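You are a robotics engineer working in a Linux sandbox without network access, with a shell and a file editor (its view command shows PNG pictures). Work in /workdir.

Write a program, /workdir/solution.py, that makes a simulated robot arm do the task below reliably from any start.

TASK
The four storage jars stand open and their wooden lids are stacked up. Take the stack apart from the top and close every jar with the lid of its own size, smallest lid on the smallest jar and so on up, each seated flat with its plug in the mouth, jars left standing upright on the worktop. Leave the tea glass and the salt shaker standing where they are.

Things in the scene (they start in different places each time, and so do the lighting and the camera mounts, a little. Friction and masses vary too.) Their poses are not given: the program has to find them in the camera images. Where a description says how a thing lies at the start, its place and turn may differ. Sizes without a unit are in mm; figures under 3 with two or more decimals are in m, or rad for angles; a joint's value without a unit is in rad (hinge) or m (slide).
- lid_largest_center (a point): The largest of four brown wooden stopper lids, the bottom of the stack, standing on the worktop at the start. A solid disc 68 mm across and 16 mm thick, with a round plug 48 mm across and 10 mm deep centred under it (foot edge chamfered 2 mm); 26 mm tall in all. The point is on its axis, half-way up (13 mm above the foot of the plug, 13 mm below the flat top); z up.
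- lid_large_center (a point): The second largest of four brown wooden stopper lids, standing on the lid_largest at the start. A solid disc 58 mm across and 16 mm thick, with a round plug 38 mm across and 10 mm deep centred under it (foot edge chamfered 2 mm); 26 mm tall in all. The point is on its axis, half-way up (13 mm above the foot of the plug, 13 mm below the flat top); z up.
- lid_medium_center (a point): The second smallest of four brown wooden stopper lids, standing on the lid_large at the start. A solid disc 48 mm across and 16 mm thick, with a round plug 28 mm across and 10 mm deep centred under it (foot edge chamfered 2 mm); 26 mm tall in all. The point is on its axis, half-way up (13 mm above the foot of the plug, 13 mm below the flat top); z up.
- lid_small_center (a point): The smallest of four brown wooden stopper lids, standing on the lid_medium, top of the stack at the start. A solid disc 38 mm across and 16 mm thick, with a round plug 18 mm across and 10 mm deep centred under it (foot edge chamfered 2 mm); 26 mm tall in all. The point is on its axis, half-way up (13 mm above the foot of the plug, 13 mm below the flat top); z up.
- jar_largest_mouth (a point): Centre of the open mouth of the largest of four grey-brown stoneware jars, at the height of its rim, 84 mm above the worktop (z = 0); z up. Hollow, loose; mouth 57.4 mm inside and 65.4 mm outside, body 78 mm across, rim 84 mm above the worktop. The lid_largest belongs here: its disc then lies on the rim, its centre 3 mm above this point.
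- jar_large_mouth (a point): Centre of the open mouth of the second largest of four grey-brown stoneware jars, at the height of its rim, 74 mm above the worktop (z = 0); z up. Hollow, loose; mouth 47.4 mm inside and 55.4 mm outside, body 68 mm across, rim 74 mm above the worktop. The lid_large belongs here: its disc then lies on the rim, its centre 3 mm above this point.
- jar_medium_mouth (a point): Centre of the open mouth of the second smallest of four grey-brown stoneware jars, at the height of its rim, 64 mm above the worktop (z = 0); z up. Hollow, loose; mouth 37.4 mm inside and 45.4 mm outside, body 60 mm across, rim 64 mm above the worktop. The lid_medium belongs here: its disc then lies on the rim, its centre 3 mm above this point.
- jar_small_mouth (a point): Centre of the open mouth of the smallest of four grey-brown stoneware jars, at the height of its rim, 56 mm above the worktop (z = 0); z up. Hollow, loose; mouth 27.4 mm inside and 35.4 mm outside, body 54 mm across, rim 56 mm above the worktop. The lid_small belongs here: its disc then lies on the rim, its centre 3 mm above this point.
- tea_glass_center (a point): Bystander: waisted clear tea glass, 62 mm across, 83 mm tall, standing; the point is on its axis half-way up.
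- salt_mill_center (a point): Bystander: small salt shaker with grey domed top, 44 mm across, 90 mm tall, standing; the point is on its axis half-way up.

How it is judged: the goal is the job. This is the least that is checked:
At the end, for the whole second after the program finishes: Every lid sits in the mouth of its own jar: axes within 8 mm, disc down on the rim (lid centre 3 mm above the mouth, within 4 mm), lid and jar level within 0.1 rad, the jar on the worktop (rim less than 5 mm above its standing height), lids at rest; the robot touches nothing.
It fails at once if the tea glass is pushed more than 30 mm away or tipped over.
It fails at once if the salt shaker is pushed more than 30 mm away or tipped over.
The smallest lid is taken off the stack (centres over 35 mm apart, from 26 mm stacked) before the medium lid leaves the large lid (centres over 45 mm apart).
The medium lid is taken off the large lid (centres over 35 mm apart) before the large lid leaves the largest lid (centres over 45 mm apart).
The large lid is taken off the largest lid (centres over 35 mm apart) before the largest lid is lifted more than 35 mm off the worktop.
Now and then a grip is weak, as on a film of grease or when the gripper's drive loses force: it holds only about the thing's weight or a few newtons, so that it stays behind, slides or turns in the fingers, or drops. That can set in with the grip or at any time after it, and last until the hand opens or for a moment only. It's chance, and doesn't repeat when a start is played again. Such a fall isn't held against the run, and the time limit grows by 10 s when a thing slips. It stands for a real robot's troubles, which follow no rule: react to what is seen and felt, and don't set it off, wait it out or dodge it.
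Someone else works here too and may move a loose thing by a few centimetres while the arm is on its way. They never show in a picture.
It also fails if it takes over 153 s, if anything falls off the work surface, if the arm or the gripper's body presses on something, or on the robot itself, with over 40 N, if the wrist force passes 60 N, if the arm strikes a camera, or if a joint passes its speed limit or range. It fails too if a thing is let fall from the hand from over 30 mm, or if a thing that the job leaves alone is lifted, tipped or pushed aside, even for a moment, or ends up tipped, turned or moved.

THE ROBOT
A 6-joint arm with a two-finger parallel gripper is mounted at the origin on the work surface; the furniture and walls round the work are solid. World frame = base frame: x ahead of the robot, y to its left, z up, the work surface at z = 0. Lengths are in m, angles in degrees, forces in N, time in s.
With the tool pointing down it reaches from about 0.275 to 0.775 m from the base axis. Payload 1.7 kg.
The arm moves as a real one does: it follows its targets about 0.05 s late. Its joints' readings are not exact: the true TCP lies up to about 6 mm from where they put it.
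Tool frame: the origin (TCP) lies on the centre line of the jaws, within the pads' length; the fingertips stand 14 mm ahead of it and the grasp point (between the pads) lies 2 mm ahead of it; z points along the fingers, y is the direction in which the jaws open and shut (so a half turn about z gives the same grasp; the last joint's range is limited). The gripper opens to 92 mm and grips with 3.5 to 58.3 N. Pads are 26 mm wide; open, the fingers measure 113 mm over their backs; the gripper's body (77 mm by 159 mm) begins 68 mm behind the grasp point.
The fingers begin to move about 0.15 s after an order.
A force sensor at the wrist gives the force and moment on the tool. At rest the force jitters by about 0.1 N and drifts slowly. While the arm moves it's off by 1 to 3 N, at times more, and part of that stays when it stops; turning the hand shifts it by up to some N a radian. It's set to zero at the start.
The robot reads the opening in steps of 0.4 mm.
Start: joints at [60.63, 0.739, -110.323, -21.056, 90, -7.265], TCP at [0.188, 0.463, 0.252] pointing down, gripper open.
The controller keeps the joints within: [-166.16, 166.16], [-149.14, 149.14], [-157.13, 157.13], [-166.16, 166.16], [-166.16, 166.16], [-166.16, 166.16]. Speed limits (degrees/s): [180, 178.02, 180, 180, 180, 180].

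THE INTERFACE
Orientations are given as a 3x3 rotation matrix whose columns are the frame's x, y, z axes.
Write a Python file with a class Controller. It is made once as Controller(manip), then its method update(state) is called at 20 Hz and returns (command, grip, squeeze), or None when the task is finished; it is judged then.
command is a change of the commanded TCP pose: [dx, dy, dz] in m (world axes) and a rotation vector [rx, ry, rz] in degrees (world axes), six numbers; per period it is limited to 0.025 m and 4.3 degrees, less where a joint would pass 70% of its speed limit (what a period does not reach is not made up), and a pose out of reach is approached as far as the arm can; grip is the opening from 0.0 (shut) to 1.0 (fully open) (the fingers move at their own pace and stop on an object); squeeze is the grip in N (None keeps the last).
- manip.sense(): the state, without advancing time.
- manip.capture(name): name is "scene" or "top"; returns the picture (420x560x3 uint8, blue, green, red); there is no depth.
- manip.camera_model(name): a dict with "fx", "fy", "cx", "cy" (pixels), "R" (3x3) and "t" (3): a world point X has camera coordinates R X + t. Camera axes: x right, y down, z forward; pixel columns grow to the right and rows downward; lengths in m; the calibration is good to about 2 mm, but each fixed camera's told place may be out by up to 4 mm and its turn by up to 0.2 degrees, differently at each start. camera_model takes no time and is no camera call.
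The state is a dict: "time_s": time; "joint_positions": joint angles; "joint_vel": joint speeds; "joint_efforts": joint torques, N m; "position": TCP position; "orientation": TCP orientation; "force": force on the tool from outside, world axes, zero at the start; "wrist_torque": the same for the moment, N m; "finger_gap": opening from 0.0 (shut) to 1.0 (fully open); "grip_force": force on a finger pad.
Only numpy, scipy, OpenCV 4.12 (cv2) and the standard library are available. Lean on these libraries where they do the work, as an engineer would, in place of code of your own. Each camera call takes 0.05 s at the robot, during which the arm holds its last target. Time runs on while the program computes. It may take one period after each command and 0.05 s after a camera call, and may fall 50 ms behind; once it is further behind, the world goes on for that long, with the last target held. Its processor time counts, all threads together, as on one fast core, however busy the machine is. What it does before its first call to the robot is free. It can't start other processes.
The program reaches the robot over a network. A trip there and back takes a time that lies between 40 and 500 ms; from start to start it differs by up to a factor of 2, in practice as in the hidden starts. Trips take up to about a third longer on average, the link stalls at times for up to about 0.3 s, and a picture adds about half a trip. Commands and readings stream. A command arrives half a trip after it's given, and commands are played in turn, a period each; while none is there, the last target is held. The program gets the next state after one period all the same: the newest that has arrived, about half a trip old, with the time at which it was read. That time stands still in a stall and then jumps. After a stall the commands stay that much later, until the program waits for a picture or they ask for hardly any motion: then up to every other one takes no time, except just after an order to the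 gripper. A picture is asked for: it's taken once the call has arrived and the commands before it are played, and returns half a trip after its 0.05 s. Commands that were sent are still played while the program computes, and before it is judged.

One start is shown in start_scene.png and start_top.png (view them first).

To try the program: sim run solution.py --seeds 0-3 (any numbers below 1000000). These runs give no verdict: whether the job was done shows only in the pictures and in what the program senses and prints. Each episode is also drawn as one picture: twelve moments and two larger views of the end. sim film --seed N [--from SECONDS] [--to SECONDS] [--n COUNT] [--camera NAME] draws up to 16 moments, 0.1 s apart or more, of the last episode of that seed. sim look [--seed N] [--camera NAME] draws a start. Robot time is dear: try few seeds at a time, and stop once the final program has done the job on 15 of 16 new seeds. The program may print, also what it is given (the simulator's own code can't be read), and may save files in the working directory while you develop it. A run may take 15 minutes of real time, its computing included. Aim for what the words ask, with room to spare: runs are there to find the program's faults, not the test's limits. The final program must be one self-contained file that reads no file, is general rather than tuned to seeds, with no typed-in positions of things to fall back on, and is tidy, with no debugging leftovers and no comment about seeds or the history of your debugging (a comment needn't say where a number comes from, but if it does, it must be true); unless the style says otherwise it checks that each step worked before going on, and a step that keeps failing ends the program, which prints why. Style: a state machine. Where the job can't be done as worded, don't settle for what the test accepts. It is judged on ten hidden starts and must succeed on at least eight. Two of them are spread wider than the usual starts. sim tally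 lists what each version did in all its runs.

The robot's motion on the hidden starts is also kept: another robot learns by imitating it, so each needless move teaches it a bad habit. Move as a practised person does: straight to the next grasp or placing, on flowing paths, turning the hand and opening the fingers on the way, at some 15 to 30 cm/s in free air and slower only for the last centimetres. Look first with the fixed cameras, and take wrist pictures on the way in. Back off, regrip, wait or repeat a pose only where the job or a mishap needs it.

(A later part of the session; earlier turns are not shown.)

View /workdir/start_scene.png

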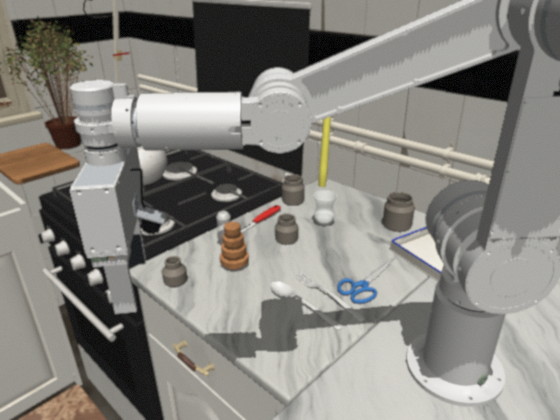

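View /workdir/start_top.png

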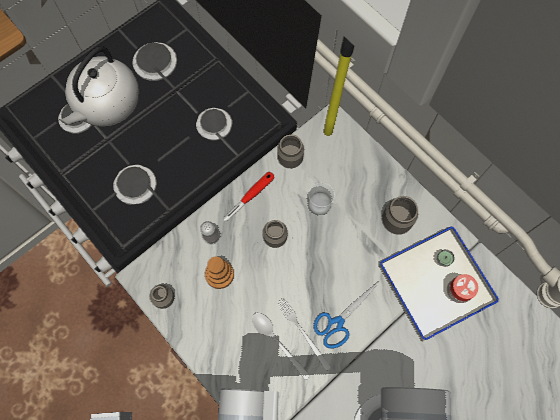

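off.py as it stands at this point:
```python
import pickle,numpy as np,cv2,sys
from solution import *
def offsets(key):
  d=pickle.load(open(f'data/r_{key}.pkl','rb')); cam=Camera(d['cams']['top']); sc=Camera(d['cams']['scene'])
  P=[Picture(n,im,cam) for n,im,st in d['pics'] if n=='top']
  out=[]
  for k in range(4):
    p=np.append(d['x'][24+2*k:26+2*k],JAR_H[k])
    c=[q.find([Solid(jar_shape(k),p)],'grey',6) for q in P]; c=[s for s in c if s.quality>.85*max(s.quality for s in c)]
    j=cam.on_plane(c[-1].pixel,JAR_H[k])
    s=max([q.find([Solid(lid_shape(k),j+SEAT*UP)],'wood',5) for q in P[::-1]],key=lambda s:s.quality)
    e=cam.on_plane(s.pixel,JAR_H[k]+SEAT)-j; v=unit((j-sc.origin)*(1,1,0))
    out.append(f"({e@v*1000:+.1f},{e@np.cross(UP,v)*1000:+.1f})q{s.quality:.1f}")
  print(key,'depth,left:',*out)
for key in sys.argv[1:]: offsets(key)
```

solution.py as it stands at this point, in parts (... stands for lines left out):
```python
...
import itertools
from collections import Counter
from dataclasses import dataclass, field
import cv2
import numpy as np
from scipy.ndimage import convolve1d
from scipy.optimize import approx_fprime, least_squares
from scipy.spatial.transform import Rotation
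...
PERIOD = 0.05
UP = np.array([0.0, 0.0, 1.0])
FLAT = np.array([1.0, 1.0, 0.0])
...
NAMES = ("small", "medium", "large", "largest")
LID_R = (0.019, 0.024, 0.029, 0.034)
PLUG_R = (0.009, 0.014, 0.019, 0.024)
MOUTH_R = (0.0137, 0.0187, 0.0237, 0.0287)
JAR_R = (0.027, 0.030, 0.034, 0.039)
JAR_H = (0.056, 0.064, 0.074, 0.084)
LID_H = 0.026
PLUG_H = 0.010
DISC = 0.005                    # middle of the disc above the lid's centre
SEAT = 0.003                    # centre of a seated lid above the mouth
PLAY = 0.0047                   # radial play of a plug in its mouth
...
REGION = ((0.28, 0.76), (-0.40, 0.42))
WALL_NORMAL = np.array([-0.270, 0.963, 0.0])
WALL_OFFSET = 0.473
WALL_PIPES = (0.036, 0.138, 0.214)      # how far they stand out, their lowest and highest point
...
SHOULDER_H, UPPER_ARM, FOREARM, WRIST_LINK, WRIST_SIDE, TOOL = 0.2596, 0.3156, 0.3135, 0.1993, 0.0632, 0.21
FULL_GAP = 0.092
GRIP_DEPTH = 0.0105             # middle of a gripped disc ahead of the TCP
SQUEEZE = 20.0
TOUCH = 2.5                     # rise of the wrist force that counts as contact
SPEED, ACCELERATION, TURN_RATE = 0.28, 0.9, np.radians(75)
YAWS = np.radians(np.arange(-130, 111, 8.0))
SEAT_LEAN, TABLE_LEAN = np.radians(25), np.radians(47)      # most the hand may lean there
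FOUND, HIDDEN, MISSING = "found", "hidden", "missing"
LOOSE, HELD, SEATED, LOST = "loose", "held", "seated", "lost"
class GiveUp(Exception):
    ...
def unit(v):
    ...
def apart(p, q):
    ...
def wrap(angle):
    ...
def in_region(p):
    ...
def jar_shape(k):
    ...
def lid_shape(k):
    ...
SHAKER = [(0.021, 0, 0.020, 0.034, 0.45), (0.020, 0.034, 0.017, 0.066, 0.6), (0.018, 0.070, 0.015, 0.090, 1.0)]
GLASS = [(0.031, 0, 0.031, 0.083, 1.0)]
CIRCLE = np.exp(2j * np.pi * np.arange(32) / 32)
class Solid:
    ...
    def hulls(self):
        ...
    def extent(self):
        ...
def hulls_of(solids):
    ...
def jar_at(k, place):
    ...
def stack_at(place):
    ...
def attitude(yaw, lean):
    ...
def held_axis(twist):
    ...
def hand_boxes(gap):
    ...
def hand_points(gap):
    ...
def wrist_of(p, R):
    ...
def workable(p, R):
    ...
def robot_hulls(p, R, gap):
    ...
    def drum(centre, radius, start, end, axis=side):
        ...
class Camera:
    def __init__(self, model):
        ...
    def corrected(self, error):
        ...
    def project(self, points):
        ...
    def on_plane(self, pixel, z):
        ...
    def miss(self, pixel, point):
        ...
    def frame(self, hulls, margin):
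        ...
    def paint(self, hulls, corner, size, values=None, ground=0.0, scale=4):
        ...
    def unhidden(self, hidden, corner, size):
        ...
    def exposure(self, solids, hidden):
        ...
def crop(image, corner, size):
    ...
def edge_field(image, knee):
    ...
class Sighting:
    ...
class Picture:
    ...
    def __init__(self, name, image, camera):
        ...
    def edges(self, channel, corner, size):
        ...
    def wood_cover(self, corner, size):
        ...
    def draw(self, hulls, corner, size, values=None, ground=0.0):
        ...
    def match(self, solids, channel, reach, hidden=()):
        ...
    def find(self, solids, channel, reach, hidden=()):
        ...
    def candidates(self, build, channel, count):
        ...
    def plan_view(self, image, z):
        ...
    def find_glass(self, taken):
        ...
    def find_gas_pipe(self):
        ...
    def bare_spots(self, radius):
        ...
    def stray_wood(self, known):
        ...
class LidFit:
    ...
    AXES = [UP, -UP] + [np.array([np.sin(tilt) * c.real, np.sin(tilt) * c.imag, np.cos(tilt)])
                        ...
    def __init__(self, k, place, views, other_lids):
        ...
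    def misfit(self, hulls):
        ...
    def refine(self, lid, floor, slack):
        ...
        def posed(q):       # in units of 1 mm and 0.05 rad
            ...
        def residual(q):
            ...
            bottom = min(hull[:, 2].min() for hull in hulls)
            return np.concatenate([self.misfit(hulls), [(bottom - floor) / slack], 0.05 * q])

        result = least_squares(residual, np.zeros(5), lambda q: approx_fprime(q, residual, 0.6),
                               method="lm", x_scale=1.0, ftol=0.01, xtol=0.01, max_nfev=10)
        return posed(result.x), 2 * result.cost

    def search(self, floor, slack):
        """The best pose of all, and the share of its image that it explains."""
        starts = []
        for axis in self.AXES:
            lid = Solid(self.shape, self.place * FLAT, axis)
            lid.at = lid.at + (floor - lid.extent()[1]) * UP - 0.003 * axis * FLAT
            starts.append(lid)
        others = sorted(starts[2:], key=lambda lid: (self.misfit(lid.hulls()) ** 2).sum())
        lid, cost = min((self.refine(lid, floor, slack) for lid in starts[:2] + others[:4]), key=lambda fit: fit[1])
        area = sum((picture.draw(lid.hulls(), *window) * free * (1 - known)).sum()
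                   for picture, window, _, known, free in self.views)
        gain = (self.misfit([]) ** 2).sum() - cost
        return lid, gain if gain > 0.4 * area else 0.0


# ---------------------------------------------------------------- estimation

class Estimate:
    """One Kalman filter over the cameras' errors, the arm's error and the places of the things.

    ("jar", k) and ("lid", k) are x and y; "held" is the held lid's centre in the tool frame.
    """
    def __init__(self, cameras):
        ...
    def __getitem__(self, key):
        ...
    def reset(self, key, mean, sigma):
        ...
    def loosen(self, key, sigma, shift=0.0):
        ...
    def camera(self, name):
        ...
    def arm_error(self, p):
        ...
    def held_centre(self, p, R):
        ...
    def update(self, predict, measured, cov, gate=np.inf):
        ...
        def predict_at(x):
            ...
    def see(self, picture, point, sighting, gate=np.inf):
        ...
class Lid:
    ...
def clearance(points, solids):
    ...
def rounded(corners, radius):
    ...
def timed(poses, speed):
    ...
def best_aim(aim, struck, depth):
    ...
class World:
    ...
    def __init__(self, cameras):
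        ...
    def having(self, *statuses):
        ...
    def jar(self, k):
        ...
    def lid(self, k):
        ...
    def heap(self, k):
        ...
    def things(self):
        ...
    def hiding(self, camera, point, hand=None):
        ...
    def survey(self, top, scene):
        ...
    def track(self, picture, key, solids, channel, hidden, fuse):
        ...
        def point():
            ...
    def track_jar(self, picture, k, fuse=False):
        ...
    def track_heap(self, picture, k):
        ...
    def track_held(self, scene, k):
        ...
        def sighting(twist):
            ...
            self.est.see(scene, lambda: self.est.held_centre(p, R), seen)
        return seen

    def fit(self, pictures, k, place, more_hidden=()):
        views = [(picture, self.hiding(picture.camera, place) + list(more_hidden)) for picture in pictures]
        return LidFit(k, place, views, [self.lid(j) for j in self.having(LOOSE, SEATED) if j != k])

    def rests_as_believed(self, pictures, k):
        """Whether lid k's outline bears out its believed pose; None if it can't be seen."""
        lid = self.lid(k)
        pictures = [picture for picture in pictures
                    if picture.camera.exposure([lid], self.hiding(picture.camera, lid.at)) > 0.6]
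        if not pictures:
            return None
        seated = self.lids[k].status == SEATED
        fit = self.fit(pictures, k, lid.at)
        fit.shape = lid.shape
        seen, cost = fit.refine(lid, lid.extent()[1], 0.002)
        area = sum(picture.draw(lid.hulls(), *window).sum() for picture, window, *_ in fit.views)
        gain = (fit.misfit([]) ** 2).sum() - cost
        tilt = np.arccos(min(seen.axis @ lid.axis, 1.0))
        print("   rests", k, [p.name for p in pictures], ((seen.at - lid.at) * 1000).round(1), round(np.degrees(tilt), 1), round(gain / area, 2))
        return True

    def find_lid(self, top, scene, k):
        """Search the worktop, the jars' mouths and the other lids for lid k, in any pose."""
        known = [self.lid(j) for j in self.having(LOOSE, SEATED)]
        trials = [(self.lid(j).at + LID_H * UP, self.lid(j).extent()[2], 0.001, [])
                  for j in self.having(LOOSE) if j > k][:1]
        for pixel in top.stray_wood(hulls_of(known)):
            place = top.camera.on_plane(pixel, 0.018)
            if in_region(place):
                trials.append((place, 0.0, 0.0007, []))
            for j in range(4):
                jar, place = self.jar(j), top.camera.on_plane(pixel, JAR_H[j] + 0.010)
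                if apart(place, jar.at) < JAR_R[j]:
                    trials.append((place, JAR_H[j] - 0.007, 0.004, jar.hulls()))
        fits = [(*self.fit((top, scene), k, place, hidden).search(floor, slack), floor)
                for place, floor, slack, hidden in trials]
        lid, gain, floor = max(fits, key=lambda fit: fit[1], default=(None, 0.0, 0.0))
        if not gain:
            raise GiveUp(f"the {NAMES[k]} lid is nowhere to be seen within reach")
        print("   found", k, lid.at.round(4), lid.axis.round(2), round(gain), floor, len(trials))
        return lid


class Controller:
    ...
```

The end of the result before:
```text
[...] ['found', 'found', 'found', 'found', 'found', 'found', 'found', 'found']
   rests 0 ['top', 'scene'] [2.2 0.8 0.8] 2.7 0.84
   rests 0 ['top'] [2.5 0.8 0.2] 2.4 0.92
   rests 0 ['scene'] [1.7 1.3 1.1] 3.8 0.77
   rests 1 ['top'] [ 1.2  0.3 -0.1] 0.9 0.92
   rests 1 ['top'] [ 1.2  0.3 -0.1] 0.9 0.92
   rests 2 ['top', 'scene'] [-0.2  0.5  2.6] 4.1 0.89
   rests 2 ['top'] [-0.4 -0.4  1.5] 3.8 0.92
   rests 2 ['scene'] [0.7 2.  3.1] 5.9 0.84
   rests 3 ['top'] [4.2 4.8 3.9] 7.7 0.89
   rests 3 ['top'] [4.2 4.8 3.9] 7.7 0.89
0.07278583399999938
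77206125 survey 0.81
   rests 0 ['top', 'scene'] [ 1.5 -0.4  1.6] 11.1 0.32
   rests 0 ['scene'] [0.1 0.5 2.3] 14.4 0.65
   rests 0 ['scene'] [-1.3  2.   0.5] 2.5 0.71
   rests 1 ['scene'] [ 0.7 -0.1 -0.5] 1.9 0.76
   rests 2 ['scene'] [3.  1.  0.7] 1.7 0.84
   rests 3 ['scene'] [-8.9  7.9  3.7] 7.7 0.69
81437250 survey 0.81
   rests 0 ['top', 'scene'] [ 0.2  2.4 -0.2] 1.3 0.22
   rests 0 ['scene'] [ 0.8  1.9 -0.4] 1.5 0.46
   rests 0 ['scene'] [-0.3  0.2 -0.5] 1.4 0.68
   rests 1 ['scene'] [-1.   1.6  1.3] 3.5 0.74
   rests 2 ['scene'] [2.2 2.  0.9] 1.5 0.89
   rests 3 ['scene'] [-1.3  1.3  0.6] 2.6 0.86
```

```bash
cd /workdir; python3 - <<'E'
s=open('solution.py').read()
a=s.index("    def search(self, floor, slack):"); b=s.index("# ---------------------------------------------------------------- estimation")
s=s[:a]+'''    def gain(self, lid, cost):
        """How much wood the lid explains; zero if that is too little for its size."""
        area = sum((picture.draw(lid.hulls(), *window) * free * (1 - others)).sum()
                   for picture, window, _, others, free in self.views)
        gain = (self.misfit([]) ** 2).sum() - cost
        return gain if gain > 0.35 * area else 0.0

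    def search(self, floor, slack):
        """The best pose of all, and its gain."""
        starts = []
        for axis in self.AXES:
            lid = Solid(self.shape, (self.place - 0.003 * axis) * FLAT, axis)
            lid.at += (floor - lid.extent()[1]) * UP
            starts.append(lid)
        tilted = sorted(starts[2:], key=lambda lid: (self.misfit(lid.hulls()) ** 2).sum())
        lid, cost = min((self.refine(lid, floor, slack) for lid in starts[:2] + tilted[:8]), key=lambda fit: fit[1])
        return lid, self.gain(lid, cost)


'''+s[b:]
a=s.index("    def rests_as_believed"); b=s.index("    def find_lid")
s=s[:a]+'''    def lies_as_believed(self, pictures, k):
        """Whether loose lid k's own outline bears out its believed pose."""
        lid = self.lid(k)
        fit = self.fit(pictures, k, lid.at)
        seen, cost = fit.refine(lid, lid.extent()[1], 0.002)
        return fit.gain(seen, cost) > 0 and apart(seen.at, lid.at) < 0.004 and seen.axis @ lid.axis > 0.95

    def check_seat(self, picture, k):
        """Whether lid k is seen on its jar: FOUND, MISSING or HIDDEN; and the sighting."""
        lid = self.lid(k)
        seen = picture.find([lid], "wood", 8, self.hiding(picture.camera, lid.at))
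        if seen.visible < 0.45:
            return HIDDEN, seen
        miss = picture.camera.miss(seen.pixel, lid.at) / (0.0065, 0.0062 if picture.name == "top" else 0.005)
        return (FOUND if seen.quality > 0.35 and np.linalg.norm(miss) < 1 else MISSING), seen

'''+s[b:]
a=s.index('        print("   found"')
s=s[:a]+'''        lids, mouth = self.lids, self.jar(k).at
        if apart(lid.at, mouth) < PLAY + 0.0008 and abs(lid.at[2] - mouth[2] - SEAT) < 0.0032 and lid.axis[2] > 0.95:
            lids[k] = Lid(("lid", k), 0.0, status=SEATED)
            return
        if floor == 0.0 or lid.axis[2] > 0.98:      # on a flat support only a few tilts are stable
            stable = max((UP, -UP, unit(lid.axis * FLAT)), key=lambda axis: axis @ lid.axis)
            if stable @ lid.axis > 0.96:
                lid.axis = stable
        lids[k] = Lid(("lid", k), lid.at[2], lid.axis)
        self.est.reset(("lid", k), lid.at[:2], 0.02)
        for picture in (top, scene):
            seen = Sighting(picture.camera.project(lid.at), 0.4 ** 2 * np.eye(2), 1.0, 1.0)
            self.est.see(picture, lambda: self.lid(k).at, seen)

    def resurvey(self, top, scene):
        """After a mishap: check every jar and lid, and search for the lids that are not in place."""
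        for k in range(4):
            self.track_jar(top, k)
        for k in self.having(SEATED):
            if MISSING in [self.check_seat(picture, k)[0] for picture in (top, scene)]:
                self.lids[k].status = LOST
        for k in self.having(LOOSE):
            if self.track_heap(top, k) != FOUND or not self.lies_as_believed((top, scene), k):
                self.lids[k].status = LOST
        for k in reversed(self.having(LOST)):
            self.find_lid(top, scene, k)

    def take(self, k, twist):
        """Lid k has been gripped: the jaws centre it sideways, otherwise it stays where it was."""
        (p, R, _), lid, est = self.hand, self.lids[k], self.est
        est.reset("held", 0.0, [0.03, 0.0003, 0.03])
        est.update(lambda: (R.T @ (est.held_centre(p, R) - np.append(est[lid.key], lid.z)))[::2],
                   np.zeros(2), np.diag([0.001, 0.0003 if lid.axis[2] == 1 else 0.0015]) ** 2)
        lid.status, self.twist = HELD, twist

    def put_down(self, k):
        """The held lid has been stood on the worktop."""
        lid = self.lid(k)
        axis = max((UP, -UP, unit(lid.axis * FLAT)), key=lambda axis: axis @ lid.axis)
        self.lids[k] = Lid(("lid", k), -Solid(lid.shape, np.zeros(3), axis).extent()[1], axis)
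        self.est.reset(("lid", k), lid.at[:2], 0.005)


# ---------------------------------------------------------------- choosing how to hold the hand

def opening(k):
    return min(2 * LID_R[k] + 0.026, FULL_GAP)


def release_gap(k):
    return 2 * LID_R[k] + 0.014


def fingertip_drop(lean):
    """How far the lowest corner of the fingers lies below the TCP."""
    return 0.014 * np.cos(lean) + 0.013 * abs(np.sin(lean))


def tilt_of(axis, yaw):
    """The axis' tilt about the jaw axis, in the sense of the hand's lean."""
    return np.arctan2(-(axis[0] * np.cos(yaw) + axis[1] * np.sin(yaw)), axis[2])


def grip_point(lid, yaw, lean):
    """The TCP for gripping the lid's disc, the fingertips clear of what the lid rests on."""
    p = lid.at + DISC * lid.axis - GRIP_DEPTH * attitude(yaw, lean)[..., 2]
    p[..., 2] = np.maximum(p[..., 2], lid.extent()[1] + 0.004 + fingertip_drop(lean))
    return p


class Planner:
    """Chooses yaw and lean so that the hand clears everything and the scene camera sees the lid."""

    def __init__(self, world):
        self.world = world

    def costs(self, lid, leans, gap):
        """The cost of having the hand at the lid, for each of YAWS."""
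        R, p = attitude(YAWS, leans), grip_point(lid, YAWS, leans)
        points = p[:, None] + hand_points(gap) @ R.transpose(0, 2, 1)
        others = [s for s in self.world.things() if apart(s.at, lid.at) > 0.02]
        room = np.minimum(clearance(points, others), clearance(points + 0.05 * UP, self.world.fixtures))
        view = lid.at - self.world.est.told["scene"].origin
        return ((np.maximum(0.014 - room, 0) / 0.005) ** 2 + np.sin(YAWS - np.arctan2(view[1], view[0])) ** 2
                + 2.5 * abs(leans) + 100 * ~workable(p, R))

    def seat_costs(self, k, lean):
        return self.costs(Solid(lid_shape(k), self.world.jar(k).at + SEAT * UP), lean, release_gap(k))

    def take(self, k, yaw_now):
        """Yaw, lean and twist for taking lid k. A lid that can't go straight to its jar is turned by stages."""
        lid = self.world.lid(k)
        tilts = tilt_of(lid.axis, YAWS)
        base = 60 * (attitude(YAWS, 0.0)[..., 1] @ lid.axis) ** 2 + 0.2 * abs(YAWS - yaw_now)
        best = (np.inf,)
        for twist in np.radians([0, 8, 16, 24, -12, -24]):
            if best[0] > 1.0 + 5 * abs(twist):
                leans = wrap(tilts + twist)
                onward = (self.seat_costs(k, twist) + 1.5 * abs(YAWS - YAWS[:, None])).min(1)
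                total = base + self.costs(lid, leans, opening(k)) + onward + 100 * (abs(leans) > TABLE_LEAN)
                best = min(best, min(zip(total, YAWS, leans, itertools.repeat(twist))))
        if lid.axis[2] < 0.95:
            for lean in (0.0, TABLE_LEAN, -TABLE_LEAN):
                twists = wrap(lean - tilts)
                stages = 1 + np.round(abs(twists) / (np.pi / 2))
                total = base + self.costs(lid, lean, opening(k)) + 7 * stages
                best = min(best, min(zip(total, YAWS, itertools.repeat(lean), twists)))
        if best[0] > 45:
            raise GiveUp(f"there is no room for the hand at the {NAMES[k]} lid")
        return best[1:]

    def seat(self, k, yaw_now):
        """The yaw for seating the held lid."""
        return YAWS[(self.seat_costs(k, self.world.twist) + 1.5 * abs(YAWS - yaw_now)).argmin()]

    def stand(self, k, spots, pose):
        """Where and how to stand the held lid on the worktop: its centre, the yaw and the lean."""
        twist, things = self.world.twist, self.world.things()
        tilt = -np.pi / 2 * np.round(twist / (np.pi / 2))
        lean, height = twist + tilt, -Solid(lid_shape(k), np.zeros(3), held_axis(tilt)).extent()[1]
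        spots = [spot for spot in spots if all(apart(spot, s.at) > 0.08 for s in things)]
        spots.sort(key=lambda spot: 0.1 * apart(spot, pose) - min(apart(spot, s.at) for s in things))
        options, tried = [], []
        for spot in spots:
            if len(tried) < 10 and all(apart(spot, other) > 0.045 for other in tried):
                tried.append(spot)
                lid = Solid(lid_shape(k), spot + height * UP)
                total = self.costs(lid, lean, release_gap(k)) + 0.2 * abs(YAWS - pose[3]) + 3 * apart(spot, pose)
                if tilt:        # leave room for the next stage too
                    total += self.costs(lid, np.sign(tilt) * TABLE_LEAN, opening(k))
                options.append((total.min(), lid.at, YAWS[total.argmin()], lean))
        best = min(options, key=lambda option: option[0], default=(np.inf,))
        if best[0] > 45:
            raise GiveUp(f"there is no free place to turn the {NAMES[k]} lid over")
        return best[1:]

    def exposure(self, name, solids, pose, gap):
        """How much of the solids the camera would see with the hand at the pose."""
        camera = self.world.est.camera(name)
        hand = pose[:3], attitude(*pose[3:]), gap
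        return camera.exposure(solids, self.world.hiding(camera, solids[0].at, hand))

    def viewpoint(self, solids, start, height, angles, gap):
        """A pose near the solids, as far as may be on the way there, in which the top camera sees them."""
        target = solids[0].at
        poses = [np.array([target[0] + radius * c.real, target[1] + radius * c.imag, height, *angles])
                 for radius in (0.07, 0.10, 0.13, 0.17, 0.22) for c in CIRCLE[::2]]
        poses.sort(key=lambda pose: apart(start, pose) + 2 * apart(pose, target))
        R = attitude(*angles)
        points = hand_points(gap) @ R.T
        for pose in poses:
            if (np.hypot(pose[0], pose[1]) > 0.33 and workable(pose[:3], R)
                    and clearance(pose[:3] + points, self.world.fixtures) > 0.015
                    and self.exposure("top", solids, pose, gap) > 0.85):
                return pose
        return None

    def route(self, start, goal, height, gap):
        """Poses along a rounded path that rises, crosses and comes down, turning on the way."""
        near = apart(start, goal) < 0.03
        over_goal = np.append(goal[:2], max(goal[2] + 0.012, min(start[2], height) if near else height))
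        rise = [] if start[2] > over_goal[2] - 0.004 else [np.append(start[:2], over_goal[2])]
        middle = ((rise[0] if rise else start[:3]) + over_goal) / 2
        inward = unit((np.append(np.mean(REGION, axis=1), 0) - middle) * FLAT)
        hand, options = hand_points(gap), []
        for bow in (0.0, 0.03, 0.06, 0.10):
            points = rounded([start[:3], *rise, *([middle + bow * inward] if bow else []), over_goal, goal[:3]], 0.035)
            steps = np.diff(points, axis=0) * (1, 1, 0.02)
            along = np.append(0, np.cumsum(np.linalg.norm(steps, axis=1)))
            along /= along[-1]
            share = 0.5 * along + 0.5 * along ** 2 * (3 - 2 * along)
            poses = np.column_stack([points, start[3:] + np.outer(share, goal[3:] - start[3:])])
            probes = poses[np.linspace(0, len(poses) - 1, 24).astype(int)]
            room = clearance(probes[:, None, :3] + hand @ attitude(*probes[:, 3:].T).transpose(0, 2, 1),
                             self.world.fixtures)
            if room.min() > min(room[0], room[-1], 0.012) - 0.003:
                return poses
            options.append((room.min() - 0.05 * bow, poses))
        return max(options, key=lambda option: option[0])[1]


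# ---------------------------------------------------------------- the state machine

class Controller:
    """Each state is a generator that yields commands and returns the next state."""

    def __init__(self, manip):
        self.manip, self.state = manip, manip.sense()
        self.world = World({name: Camera(manip.camera_model(name)) for name in ("top", "scene")})
        self.est, self.planner = self.world.est, Planner(self.world)
        self.R = np.array(self.state["orientation"])
        self.pose = np.append(self.state["position"], [np.arctan2(self.R[1, 0], self.R[0, 0]), 0.0])
        self.home, self.velocity, self.gap = self.pose, np.zeros(5), FULL_GAP
        self.k = 0                  # the lid in work
        self.take_as = None         # yaw, lean and twist chosen for taking it
        self.seat_yaw = None
        self.target_checked = False     # the top camera has just seen where the hand is going
        self.struck = []            # where the lid's centre was when its plug met the rim
        self.last_seated = None     # lid and TCP pose at the last seating
        self.confirmed = set()      # lids that have been seen in their jars
        self.overview = None        # the last top picture with the arm out of the way
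        self.troubles = Counter()
        self.commands = self.run()

    def update(self, state):
        self.state = state
        return next(self.commands, None)

    def run(self):
        self.overview = self.look("top")
        try:
            self.world.survey(self.overview, self.look("scene"))
            state = self.next_lid()
            while state:
                state = yield from state()
            print("All four jars are closed.")
        except GiveUp as reason:
            print(f"Stopped: {reason}.")

    def trouble(self, what, limit=4):
        """Report a mishap, and end the program if it keeps happening to this lid."""
        message = f"{NAMES[self.k]} lid: {what}"
        print(f"{self.state['time_s']:.1f} s, {message}")
        self.troubles[message] += 1
        if self.troubles[message] > limit:
            raise GiveUp(f"{message}, again and again")

    # ---- sensing

    @property
    def finger_gap(self):
        return self.state["finger_gap"] * FULL_GAP

    def note_hand(self):
        self.world.hand = self.state["position"], self.state["orientation"], self.finger_gap

    def look(self, name):
        image = self.manip.capture(name)
        self.state = self.manip.sense()
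        self.note_hand()
        return Picture(name, image, self.est.camera(name))

    def lid_gone(self):
        return bool(self.world.having(HELD)) and self.finger_gap < 2 * LID_R[self.k] - 0.006

    def seats_hold(self, picture, lids):
        """Check the given seated lids in the picture, where it shows them."""
        for k in lids:
            verdict, seen = self.world.check_seat(picture, k)
            if verdict == MISSING:
                self.trouble(f"the {NAMES[k]} lid doesn't look seated")
                return False
            if verdict == FOUND:
                self.confirmed.add(k)
        return True

    def unconfirmed(self):
        return [k for k in self.world.having(SEATED) if k not in self.confirmed]

    def watch_jars(self, top):
        return [self.world.track_jar(top, k) for k in range(4)]

    # ---- moving

    def step(self, pose):
        R = attitude(*pose[3:])
        command = np.append(pose[:3] - self.pose[:3], Rotation.from_matrix(R @ self.R.T).as_rotvec(degrees=True))
        self.velocity, self.pose, self.R = pose - self.pose, pose, R
        return command, self.gap / FULL_GAP, SQUEEZE

    def wait(self, seconds, until=lambda: False):
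        for _ in range(round(seconds / PERIOD)):
            if until():
                break
            yield self.step(self.pose)
        return until()

    def follow(self, poses, speed, until=lambda: False):
        """Play a path; returns True if the condition cut it short."""
        for pose in timed(poses, speed):
            yield self.step(pose)
            if until():
                return True
        return False

    def glide(self, corners, speed, until=lambda: False):
        points = rounded([self.pose[:3], *corners], 0.01)
        return (yield from self.follow(np.column_stack([points, np.tile(self.pose[3:], (len(points), 1))]), speed, until))

    def travel_height(self, lean):
        tallest = max(s.extent()[2] for s in self.world.things() if s not in self.world.fixtures)
        hang = fingertip_drop(lean)
        if self.world.having(HELD):
            level = abs(self.world.twist) <= SEAT_LEAN
            hang = GRIP_DEPTH + (DISC + LID_H / 2 if level else LID_R[self.k] + DISC)
        return tallest + 0.018 + hang

    def fly(self, goal, gap=None):
        """Go over everything to the goal pose, setting the fingers on the way. False if the lid is lost."""
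        start, height = self.pose, self.travel_height(max(abs(self.pose[4]), abs(goal[4])))
        for pose in timed(self.planner.route(start, goal, height, gap or self.finger_gap), SPEED):
            if gap and (pose[2] > start[2] + 0.025 or apart(pose, start) > 0.02):
                self.gap = gap
            yield self.step(pose)
            if self.lid_gone():
                for _ in range(6):
                    yield self.step(self.pose + 0.65 * self.velocity)
                return False
        self.gap = gap or self.gap
        return True

    def catch_up(self):
        """At rest after a flight: take over the arm's position if it did not get where it was sent."""
        if np.linalg.norm(self.state["position"] - self.pose[:3]) > 0.005:
            self.pose = np.append(self.state["position"], self.pose[3:])

    def feel_down(self, goal, beyond):
        """Lower the held lid until it touches; returns the height of that above the goal, or None."""
        rest = self.state["force"][2]

        def touched():
            return self.state["force"][2] - rest > TOUCH or self.lid_gone()

        corners = [np.append(goal[:2], min(goal[2] + 0.014, self.pose[2] - 0.002)), goal - beyond * UP]
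        points = rounded([self.pose[:3], *corners], 0.01)
        poses = np.column_stack([points, np.tile(self.pose[3:], (len(points), 1))])
        speeds = np.interp(points[:, 2] - goal[2], [0.001, 0.006], [0.014, 0.035])
        if not ((yield from self.follow(poses, speeds, touched)) or (yield from self.wait(0.3, touched))):
            return None
        self.note_hand()
        height = self.state["position"][2]
        yield self.step(np.array([*self.pose[:2], height, *self.pose[3:]]))
        return height - goal[2]

    def reading_for(self, p):
        return p - self.est.arm_error(p)

    def tcp_for_held(self, centre, yaw, lean):
        return self.reading_for(centre - attitude(yaw, lean) @ self.est["held"])

    def go_and_look(self, solids, angles, gap=None):
        """Take a top picture of the solids from a pose that leaves them in view; None if the lid is lost."""
        height = self.travel_height(angles[1])
        pose = self.planner.viewpoint(solids, self.pose, height, angles, gap or self.finger_gap)
        if not (yield from self.fly(self.parking_pose() if pose is None else pose, gap)):
            return None
        top = self.look("top")
        self.catch_up()
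        return top

    def parking_pose(self):
        return np.append(self.home[:3], [max(self.pose[3], np.radians(-50)), 0.0])

    # ---- states of the normal cycle

    def next_lid(self):
        """The smallest lid that is not yet seated goes next."""
        self.target_checked, self.struck = False, []
        loose = self.world.having(LOOSE)
        if not loose:
            return self.finish
        self.k = loose[0]
        return self.approach

    def over_lid(self):
        """Choose how to take the lid; returns the pose just above it."""
        yaw, lean, _ = self.take_as = self.planner.take(self.k, self.pose[3])
        lid = self.world.lid(self.k)
        p = grip_point(lid, yaw, lean)
        p[2] = lid.extent()[2] + 0.010 + fingertip_drop(lean)
        return np.append(self.reading_for(p), [yaw, lean])

    def approach(self):
        world, k = self.world, self.k
        goal = self.over_lid()
        if not self.target_checked and self.planner.exposure("scene", world.heap(k), goal, opening(k)) < 0.3:
            return self.look_at_lid
        yield from self.fly(goal, opening(k))
        scene = self.look("scene")
        self.catch_up()
        verdict = world.track_heap(scene, k)
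        if verdict != FOUND and not self.target_checked:
            self.trouble("it isn't seen where it was")
            return self.look_at_lid
        return self.grasp

    def grasp(self):
        world, k, rest = self.world, self.k, self.state["force"]
        yaw, lean, twist = self.take_as
        goal = self.reading_for(grip_point(world.lid(k), yaw, lean))
        corners = [np.append(goal[:2], (goal[2] + 2 * self.pose[2]) / 3), goal]
        if (yield from self.glide(corners, 0.08, lambda: self.state["force"][2] - rest[2] > 6.0)):
            self.trouble("the hand met something on the way down")
            return self.resurvey
        self.gap = 0.0
        yield from self.wait(0.1)
        top = self.look("top")      # taken while the fingers close
        self.watch_jars(top)
        self.learn_from_last_seat(top)
        seats_hold = self.seats_hold(top, self.unconfirmed())
        closed = yield from self.wait(2.0, lambda: self.finger_gap < 2 * LID_R[k] + 0.002)
        if not closed:
            self.trouble("the fingers didn't close on it")
        if not (closed and seats_hold):
            self.gap = opening(k)
            yield from self.wait(0.6)
            return self.resurvey
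        self.note_hand()
        world.take(k, twist)
        self.target_checked = False
        return self.carry

    def carry(self):
        world, k = self.world, self.k
        if abs(world.twist) > SEAT_LEAN:
            return self.stand_on_worktop
        angles = self.seat_yaw, _ = self.planner.seat(k, self.pose[3]), world.twist
        goal = np.append(self.tcp_for_held(world.jar(k).at + (SEAT + PLUG_H + 0.009) * UP, *angles), angles)
        if not self.target_checked and self.planner.exposure("scene", [world.jar(k)], goal, 2 * LID_R[k]) < 0.5:
            return self.look_at_jar
        if not (yield from self.fly(goal)):
            return self.lid_lost
        scene = self.look("scene")
        self.catch_up()
        if self.lid_gone():
            return self.lid_lost
        world.track_held(scene, k)
        if world.twist != angles[1]:
            self.trouble("it has turned in the fingers")
            return self.carry
        if world.track_jar(scene, k) != FOUND and not self.target_checked:
            self.trouble("its jar isn't seen where it was")
            return self.look_at_jar
        return self.seat

    def seat(self):
        world, k = self.world, self.k
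        aim = world.jar(k).at + SEAT * UP
        if self.struck:
            aim = best_aim(aim, self.struck, unit((aim - self.est.told["scene"].origin) * FLAT))
        touch = yield from self.feel_down(self.tcp_for_held(aim, *self.pose[3:]), 0.004)
        if self.lid_gone():
            return self.lid_lost
        if touch is not None and touch < 0.0045:
            p, R, _ = world.hand
            self.est.update(lambda: self.est.held_centre(p, R)[2], aim[2], 0.0008 ** 2, 4.0)
            self.last_seated = k, p, R
            return self.release

        # Touched too early, or not at all as with a weak grip: see how high the lid is.
        scene = self.look("scene")
        self.est.loosen("held", [0.002, 0.0, 0.005 if touch is None or self.struck else 0.001])
        seen = world.track_held(scene, k)
        down = world.lid(k).at[2] < aim[2] + 0.0035 and apart(world.lid(k).at, world.jar(k).at) < 0.007
        if down and (touch is None or (seen and len(self.struck) >= 2)):
            return self.release
        self.trouble("its plug met the rim", limit=8)
        self.struck.append(world.lid(k).at)
        if len(self.struck) > 3:
            return self.stand_on_worktop
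        if len(self.struck) == 2 or world.track_jar(scene, k) != FOUND:
            return self.look_at_jar
        if world.twist != self.pose[4]:
            return self.carry
        yield from self.glide([self.pose[:3] + 0.008 * UP], 0.05)
        yield from self.wait(0.2)
        return self.seat

    def release(self):
        world, k = self.world, self.k
        self.gap = release_gap(k)
        yield from self.wait(PERIOD)
        top = self.look("top")      # taken while the fingers open
        world.lids[k].status = SEATED
        self.confirmed.discard(k)
        self.watch_jars(top)
        for j in world.having(LOOSE)[:1]:
            world.track_heap(top, j)
        if not (yield from self.wait(2.0, lambda: self.finger_gap > self.gap - 0.008)):
            raise GiveUp("the fingers don't open")
        return self.next_lid()

    def learn_from_last_seat(self, top):
        """Where the last lid came to lie tells where the arm really was."""
        if self.last_seated:
            (k, p, R), self.last_seated = self.last_seated, None
            verdict, seen = self.world.check_seat(top, k)
            if verdict == FOUND and seen.quality > 0.8:
                seen.cov = seen.cov + 0.5 ** 2 * np.eye(2)
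                self.est.see(top, lambda: self.est.held_centre(p, R), seen, 3.0)

    def finish(self):
        """Lift the hand clear, and end once every lid has been seen in its jar."""
        world = self.world
        yield from self.glide([self.pose[:3] + 0.05 * UP], SPEED)
        if not self.seats_hold(self.look("scene"), self.unconfirmed()):
            return self.resurvey
        for k in range(4):
            if k in self.confirmed:
                continue
            top = yield from self.go_and_look([world.lid(k)], self.pose[3:])
            self.watch_jars(top)
            if not self.seats_hold(top, self.unconfirmed()) or k not in self.confirmed:
                return self.resurvey
        return None

    # ---- states for hidden things and mishaps

    def look_at_lid(self):
        """The scene camera can't vouch for the lid's place, so ask the top camera."""
        top = yield from self.go_and_look(self.world.heap(self.k), self.take_as[:2], opening(self.k))
        self.watch_jars(top)
        if self.world.track_heap(top, self.k) != FOUND:
            self.trouble("it isn't found from above")
            return self.resurvey
        self.target_checked = True
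        return self.approach

    def look_at_jar(self):
        """The same for the jar, with the lid in the hand."""
        world, k = self.world, self.k
        before = world.jar(k).at
        top = yield from self.go_and_look([world.jar(k)], (self.seat_yaw, world.twist))
        if top is None:
            return self.lid_lost
        if self.watch_jars(top)[k] != FOUND:
            self.trouble("its jar isn't found from above", limit=2)
            if not (yield from self.fly(self.parking_pose())):
                return self.lid_lost
            if self.watch_jars(self.look("top"))[k] != FOUND:
                raise GiveUp(f"the {NAMES[k]} jar is not to be found")
        if apart(world.jar(k).at, before) > 0.003:
            self.struck = []
        self.target_checked = True
        return self.carry

    def lid_lost(self):
        """The fingers have closed on nothing. If the lid merely stayed behind, take it again."""
        world, k = self.world, self.k
        self.trouble("it slipped from the fingers")
        self.gap = opening(k)
        world.lids[k].status = LOOSE
        yield from self.wait(0.3)
        scene = self.look("scene")
        if world.lies_as_believed([scene], k):
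            return self.next_lid()
        return self.resurvey

    def resurvey(self):
        """Move out of the cameras' way and find out how things lie."""
        self.last_seated = None
        yield from self.fly(self.parking_pose(), opening(self.k))
        self.overview, scene = self.look("top"), self.look("scene")
        self.catch_up()
        self.world.resurvey(self.overview, scene)
        self.confirmed = set(self.world.having(SEATED))
        return self.next_lid() if self.world.having(LOOSE) else None

    def stand_on_worktop(self):
        """Stand the held lid on a free spot, turned as far toward upright as may be, to grip it anew."""
        world, k = self.world, self.k
        self.trouble("it is stood on the worktop for a new grip", limit=5)
        centre, *angles = self.planner.stand(k, self.overview.bare_spots(LID_R[k] + 0.008), self.pose)
        goal = self.tcp_for_held(centre, *angles)
        if not (yield from self.fly(np.append(goal + 0.018 * UP, angles))):
            return self.lid_lost
        yield from self.wait(0.25)
        yield from self.feel_down(goal, 0.008)
        self.note_hand()
        world.put_down(k)
        self.gap = opening(k)
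        yield from self.wait(0.7)
        return self.resurvey
'''
s=s.replace('''        if verdict != FOUND and not self.target_checked:
            self.trouble("it isn't seen''','''        if verdict != FOUND and not self.target_checked:
            self.trouble("it isn't seen''')
open('solution.py','w').write(s)
E
cat > devtail.py <<'E'

import pickle as _pk, time as _tm
_Base = Controller
class _M:
    def __init__(s, m): s.m = m; s.pics = []
    def sense(s): return s.m.sense()
    def camera_model(s, n): return s.m.camera_model(n)
    def capture(s, n):
        im = s.m.capture(n); s.pics.append((n, im, s.m.sense())); return im
def _spy(cls, name, fmt):
    f = getattr(cls, name)
    def g(self, *a, **k):
        r = f(self, *a, **k); t = fmt(self, a, r)
        if t: print('     ', name, t)
        return r
    setattr(cls, name, g)
_spy(Planner, 'take', lambda s, a, r: f"{a[0]} {np.degrees(r).round()}")
_spy(Planner, 'stand', lambda s, a, r: f"{r[0].round(3)} {np.degrees(r[1:]).round()}")
_spy(World, 'track', lambda s, a, r: r == MISSING and f"{a[0].name} {a[1]} {r}")
_spy(World, 'find_lid', lambda s, a, r: f"{a[2]} {s.lids[a[2]].status} {s.lid(a[2]).at.round(4)} {s.lid(a[2]).axis.round(2)}")
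_spy(World, 'lies_as_believed', lambda s, a, r: f"{a[1]} {r}")
_spy(World, 'check_seat', lambda s, a, r: r[0] == MISSING and f"{a[0].name} {a[1]} {r[0]} {(a[0].camera.miss(r[1].pixel, s.lid(a[1]).at)*1000).round(1)} q{r[1].quality:.2f}")
class Controller(_Base):
    def __init__(s, m):
        s.log = []; s.w = _M(m); super().__init__(s.w); s.tail = None
    def feel_down(s, goal, beyond):
        r = yield from super().feel_down(goal, beyond)
        print(f"      touch {s.k} t={s.state['time_s']:.1f}", None if r is None else round(r * 1000, 1))
        return r
    def look_at_jar(s): print('      look_at_jar', round(s.state['time_s'], 1)); return (yield from super().look_at_jar())
    def look_at_lid(s): print('      look_at_lid', round(s.state['time_s'], 1)); return (yield from super().look_at_lid())
    def _end(s):
        print('end at', round(s.state['time_s'], 1))
        s.world.lids = [l if l.status != HELD else Lid(l.key, 0, status=LOST) for l in s.world.lids]
        yield from s.fly(s.parking_pose()); s.look('scene'); s.look('top')
    def update(s, st):
        t = _tm.process_time(); out = None
        try:
            if s.tail is None: out = super().update(st)
        except Exception:
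            import traceback; print(traceback.format_exc())
        if out is None:
            s.state = st; s.tail = s.tail or s._end(); out = next(s.tail, None)
        s.log.append((st, s.pose[:3].copy(), s.gap, _tm.process_time() - t))
        if out is None:
            key = int(s.w.pics[0][1].astype(np.int64).sum())
            print('key', key, 'slow', [round(l[3], 2) for l in s.log if l[3] > .09])
            _pk.dump(dict(log=s.log, pics=s.w.pics, cams={n: s.w.camera_model(n) for n in ('top', 'scene')}, jars=[s.world.jar(k).at for k in range(4)]), open(f'data/r_{key}.pkl', 'wb'))
        return out
E
sed -i "s/p=np.append(d\['x'\].*/p=d['jars'][k]/" off.py
cat > go.sh <<'E'
cat solution.py devtail.py $2 > dev.py; sim run dev.py --seeds $1 > run.txt; cat run.txt >> allruns.txt; grep -vE "drawn|printed" run.txt; python3 off.py $(grep " key" run.txt | awk '{print $2}')
E
bash go.sh 7-10
```

```text
seed 7: ran (35.53 s, 0.56 s of it while the program computed)
  peaks (forces smoothed over 0.04 s; joint_speed as a share of its limit): {'wrist_N': 10.2, 'joint_speed': 0.31}
          take 0 [-26.   0.   0.]
          touch 0 t=7.9 -0.1
          take 1 [-26.   0.   0.]
          touch 1 t=14.6 -0.2
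          take 2 [-26.   0.   0.]
          touch 2 t=22.0 None
          take 3 [-34.   0.   0.]
          touch 3 t=28.8 -0.2
    All four jars are closed.
    end at 29.9
    key 70120114 slow [0.78]
seed 8: ran (35.82 s, 0.5 s of it while the program computed)
  peaks (forces smoothed over 0.04 s; joint_speed as a share of its limit): {'wrist_N': 16.66, 'joint_speed': 0.31}; upsets: ['jar_largest was moved 16 mm at 3.1 s']
          take 0 [-26.   0.   0.]
          touch 0 t=9.7 None
          take 1 [-26.   0.   0.]
          touch 1 t=17.4 0.1
          take 2 [-34.   0.   0.]
          touch 2 t=23.6 2.6
          take 3 [-26.   0.   0.]
          touch 3 t=29.8 -0.5
    All four jars are closed.
    end at 30.9
    key 81146406 slow [0.74]
seed 9: ran (38.24 s, 0.54 s of it while the program computed)
  peaks (forces smoothed over 0.04 s; joint_speed as a share of its limit): {'wrist_N': 9.15, 'joint_speed': 0.32}; upsets: ['jar_largest was moved 22 mm at 26.8 s']
          take 0 [-26.   0.   0.]
          touch 0 t=8.1 0.0
          take 1 [-26.   0.   0.]
          touch 1 t=15.7 None
          take 2 [-58.   0.   0.]
          touch 2 t=22.4 -0.4
          take 3 [-74.   0.   0.]
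          track scene ('jar', 3) missing
    27.7 s, largest lid: its jar isn't seen where it was
          look_at_jar 27.7
          touch 3 t=31.4 -0.3
    All four jars are closed.
    end at 32.4
    key 81149465 slow [0.74, 0.14]
seed 10: ran (42.88 s, 0.79 s of it while the program computed)
  peaks (forces smoothed over 0.04 s; joint_speed as a share of its limit): {'wrist_N': 14.8, 'joint_speed': 0.32}
          take 0 [-26.   0.   0.]
          touch 0 t=9.1 0.9
          take 1 [-58.   0.   0.]
          touch 1 t=15.8 2.1
          take 2 [-34.   0.   0.]
          touch 2 t=23.1 -0.3
          take 3 [-34.   0.   0.]
          track scene ('jar', 3) missing
    30.3 s, largest lid: its jar isn't seen where it was
          look_at_jar 30.3
          track scene ('jar', 3) missing
          touch 3 t=33.9 -0.3
    All four jars are closed.
    end at 37.2
    key 84599844 slow [0.83, 0.11]
4 run
70120114 depth,left: (+1.4,-1.0)q1.1 (+1.4,+1.2)q1.1 (-0.5,-0.1)q1.1 (+0.6,-0.5)q1.1
81146406 depth,left: (+0.5,+1.0)q1.1 (+0.3,+1.0)q1.1 (+1.9,-1.0)q1.1 (-0.2,+0.1)q1.2
81149465 depth,left: (+0.3,+2.1)q1.1 (-0.7,-0.0)q1.1 (-0.1,+0.2)q1.2 (-0.3,+2.0)q1.0
84599844 depth,left: (+3.9,-0.3)q1.1 (+0.4,-0.4)q1.1 (+0.8,+2.6)q1.1 (+0.2,+0.9)q1.0
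```

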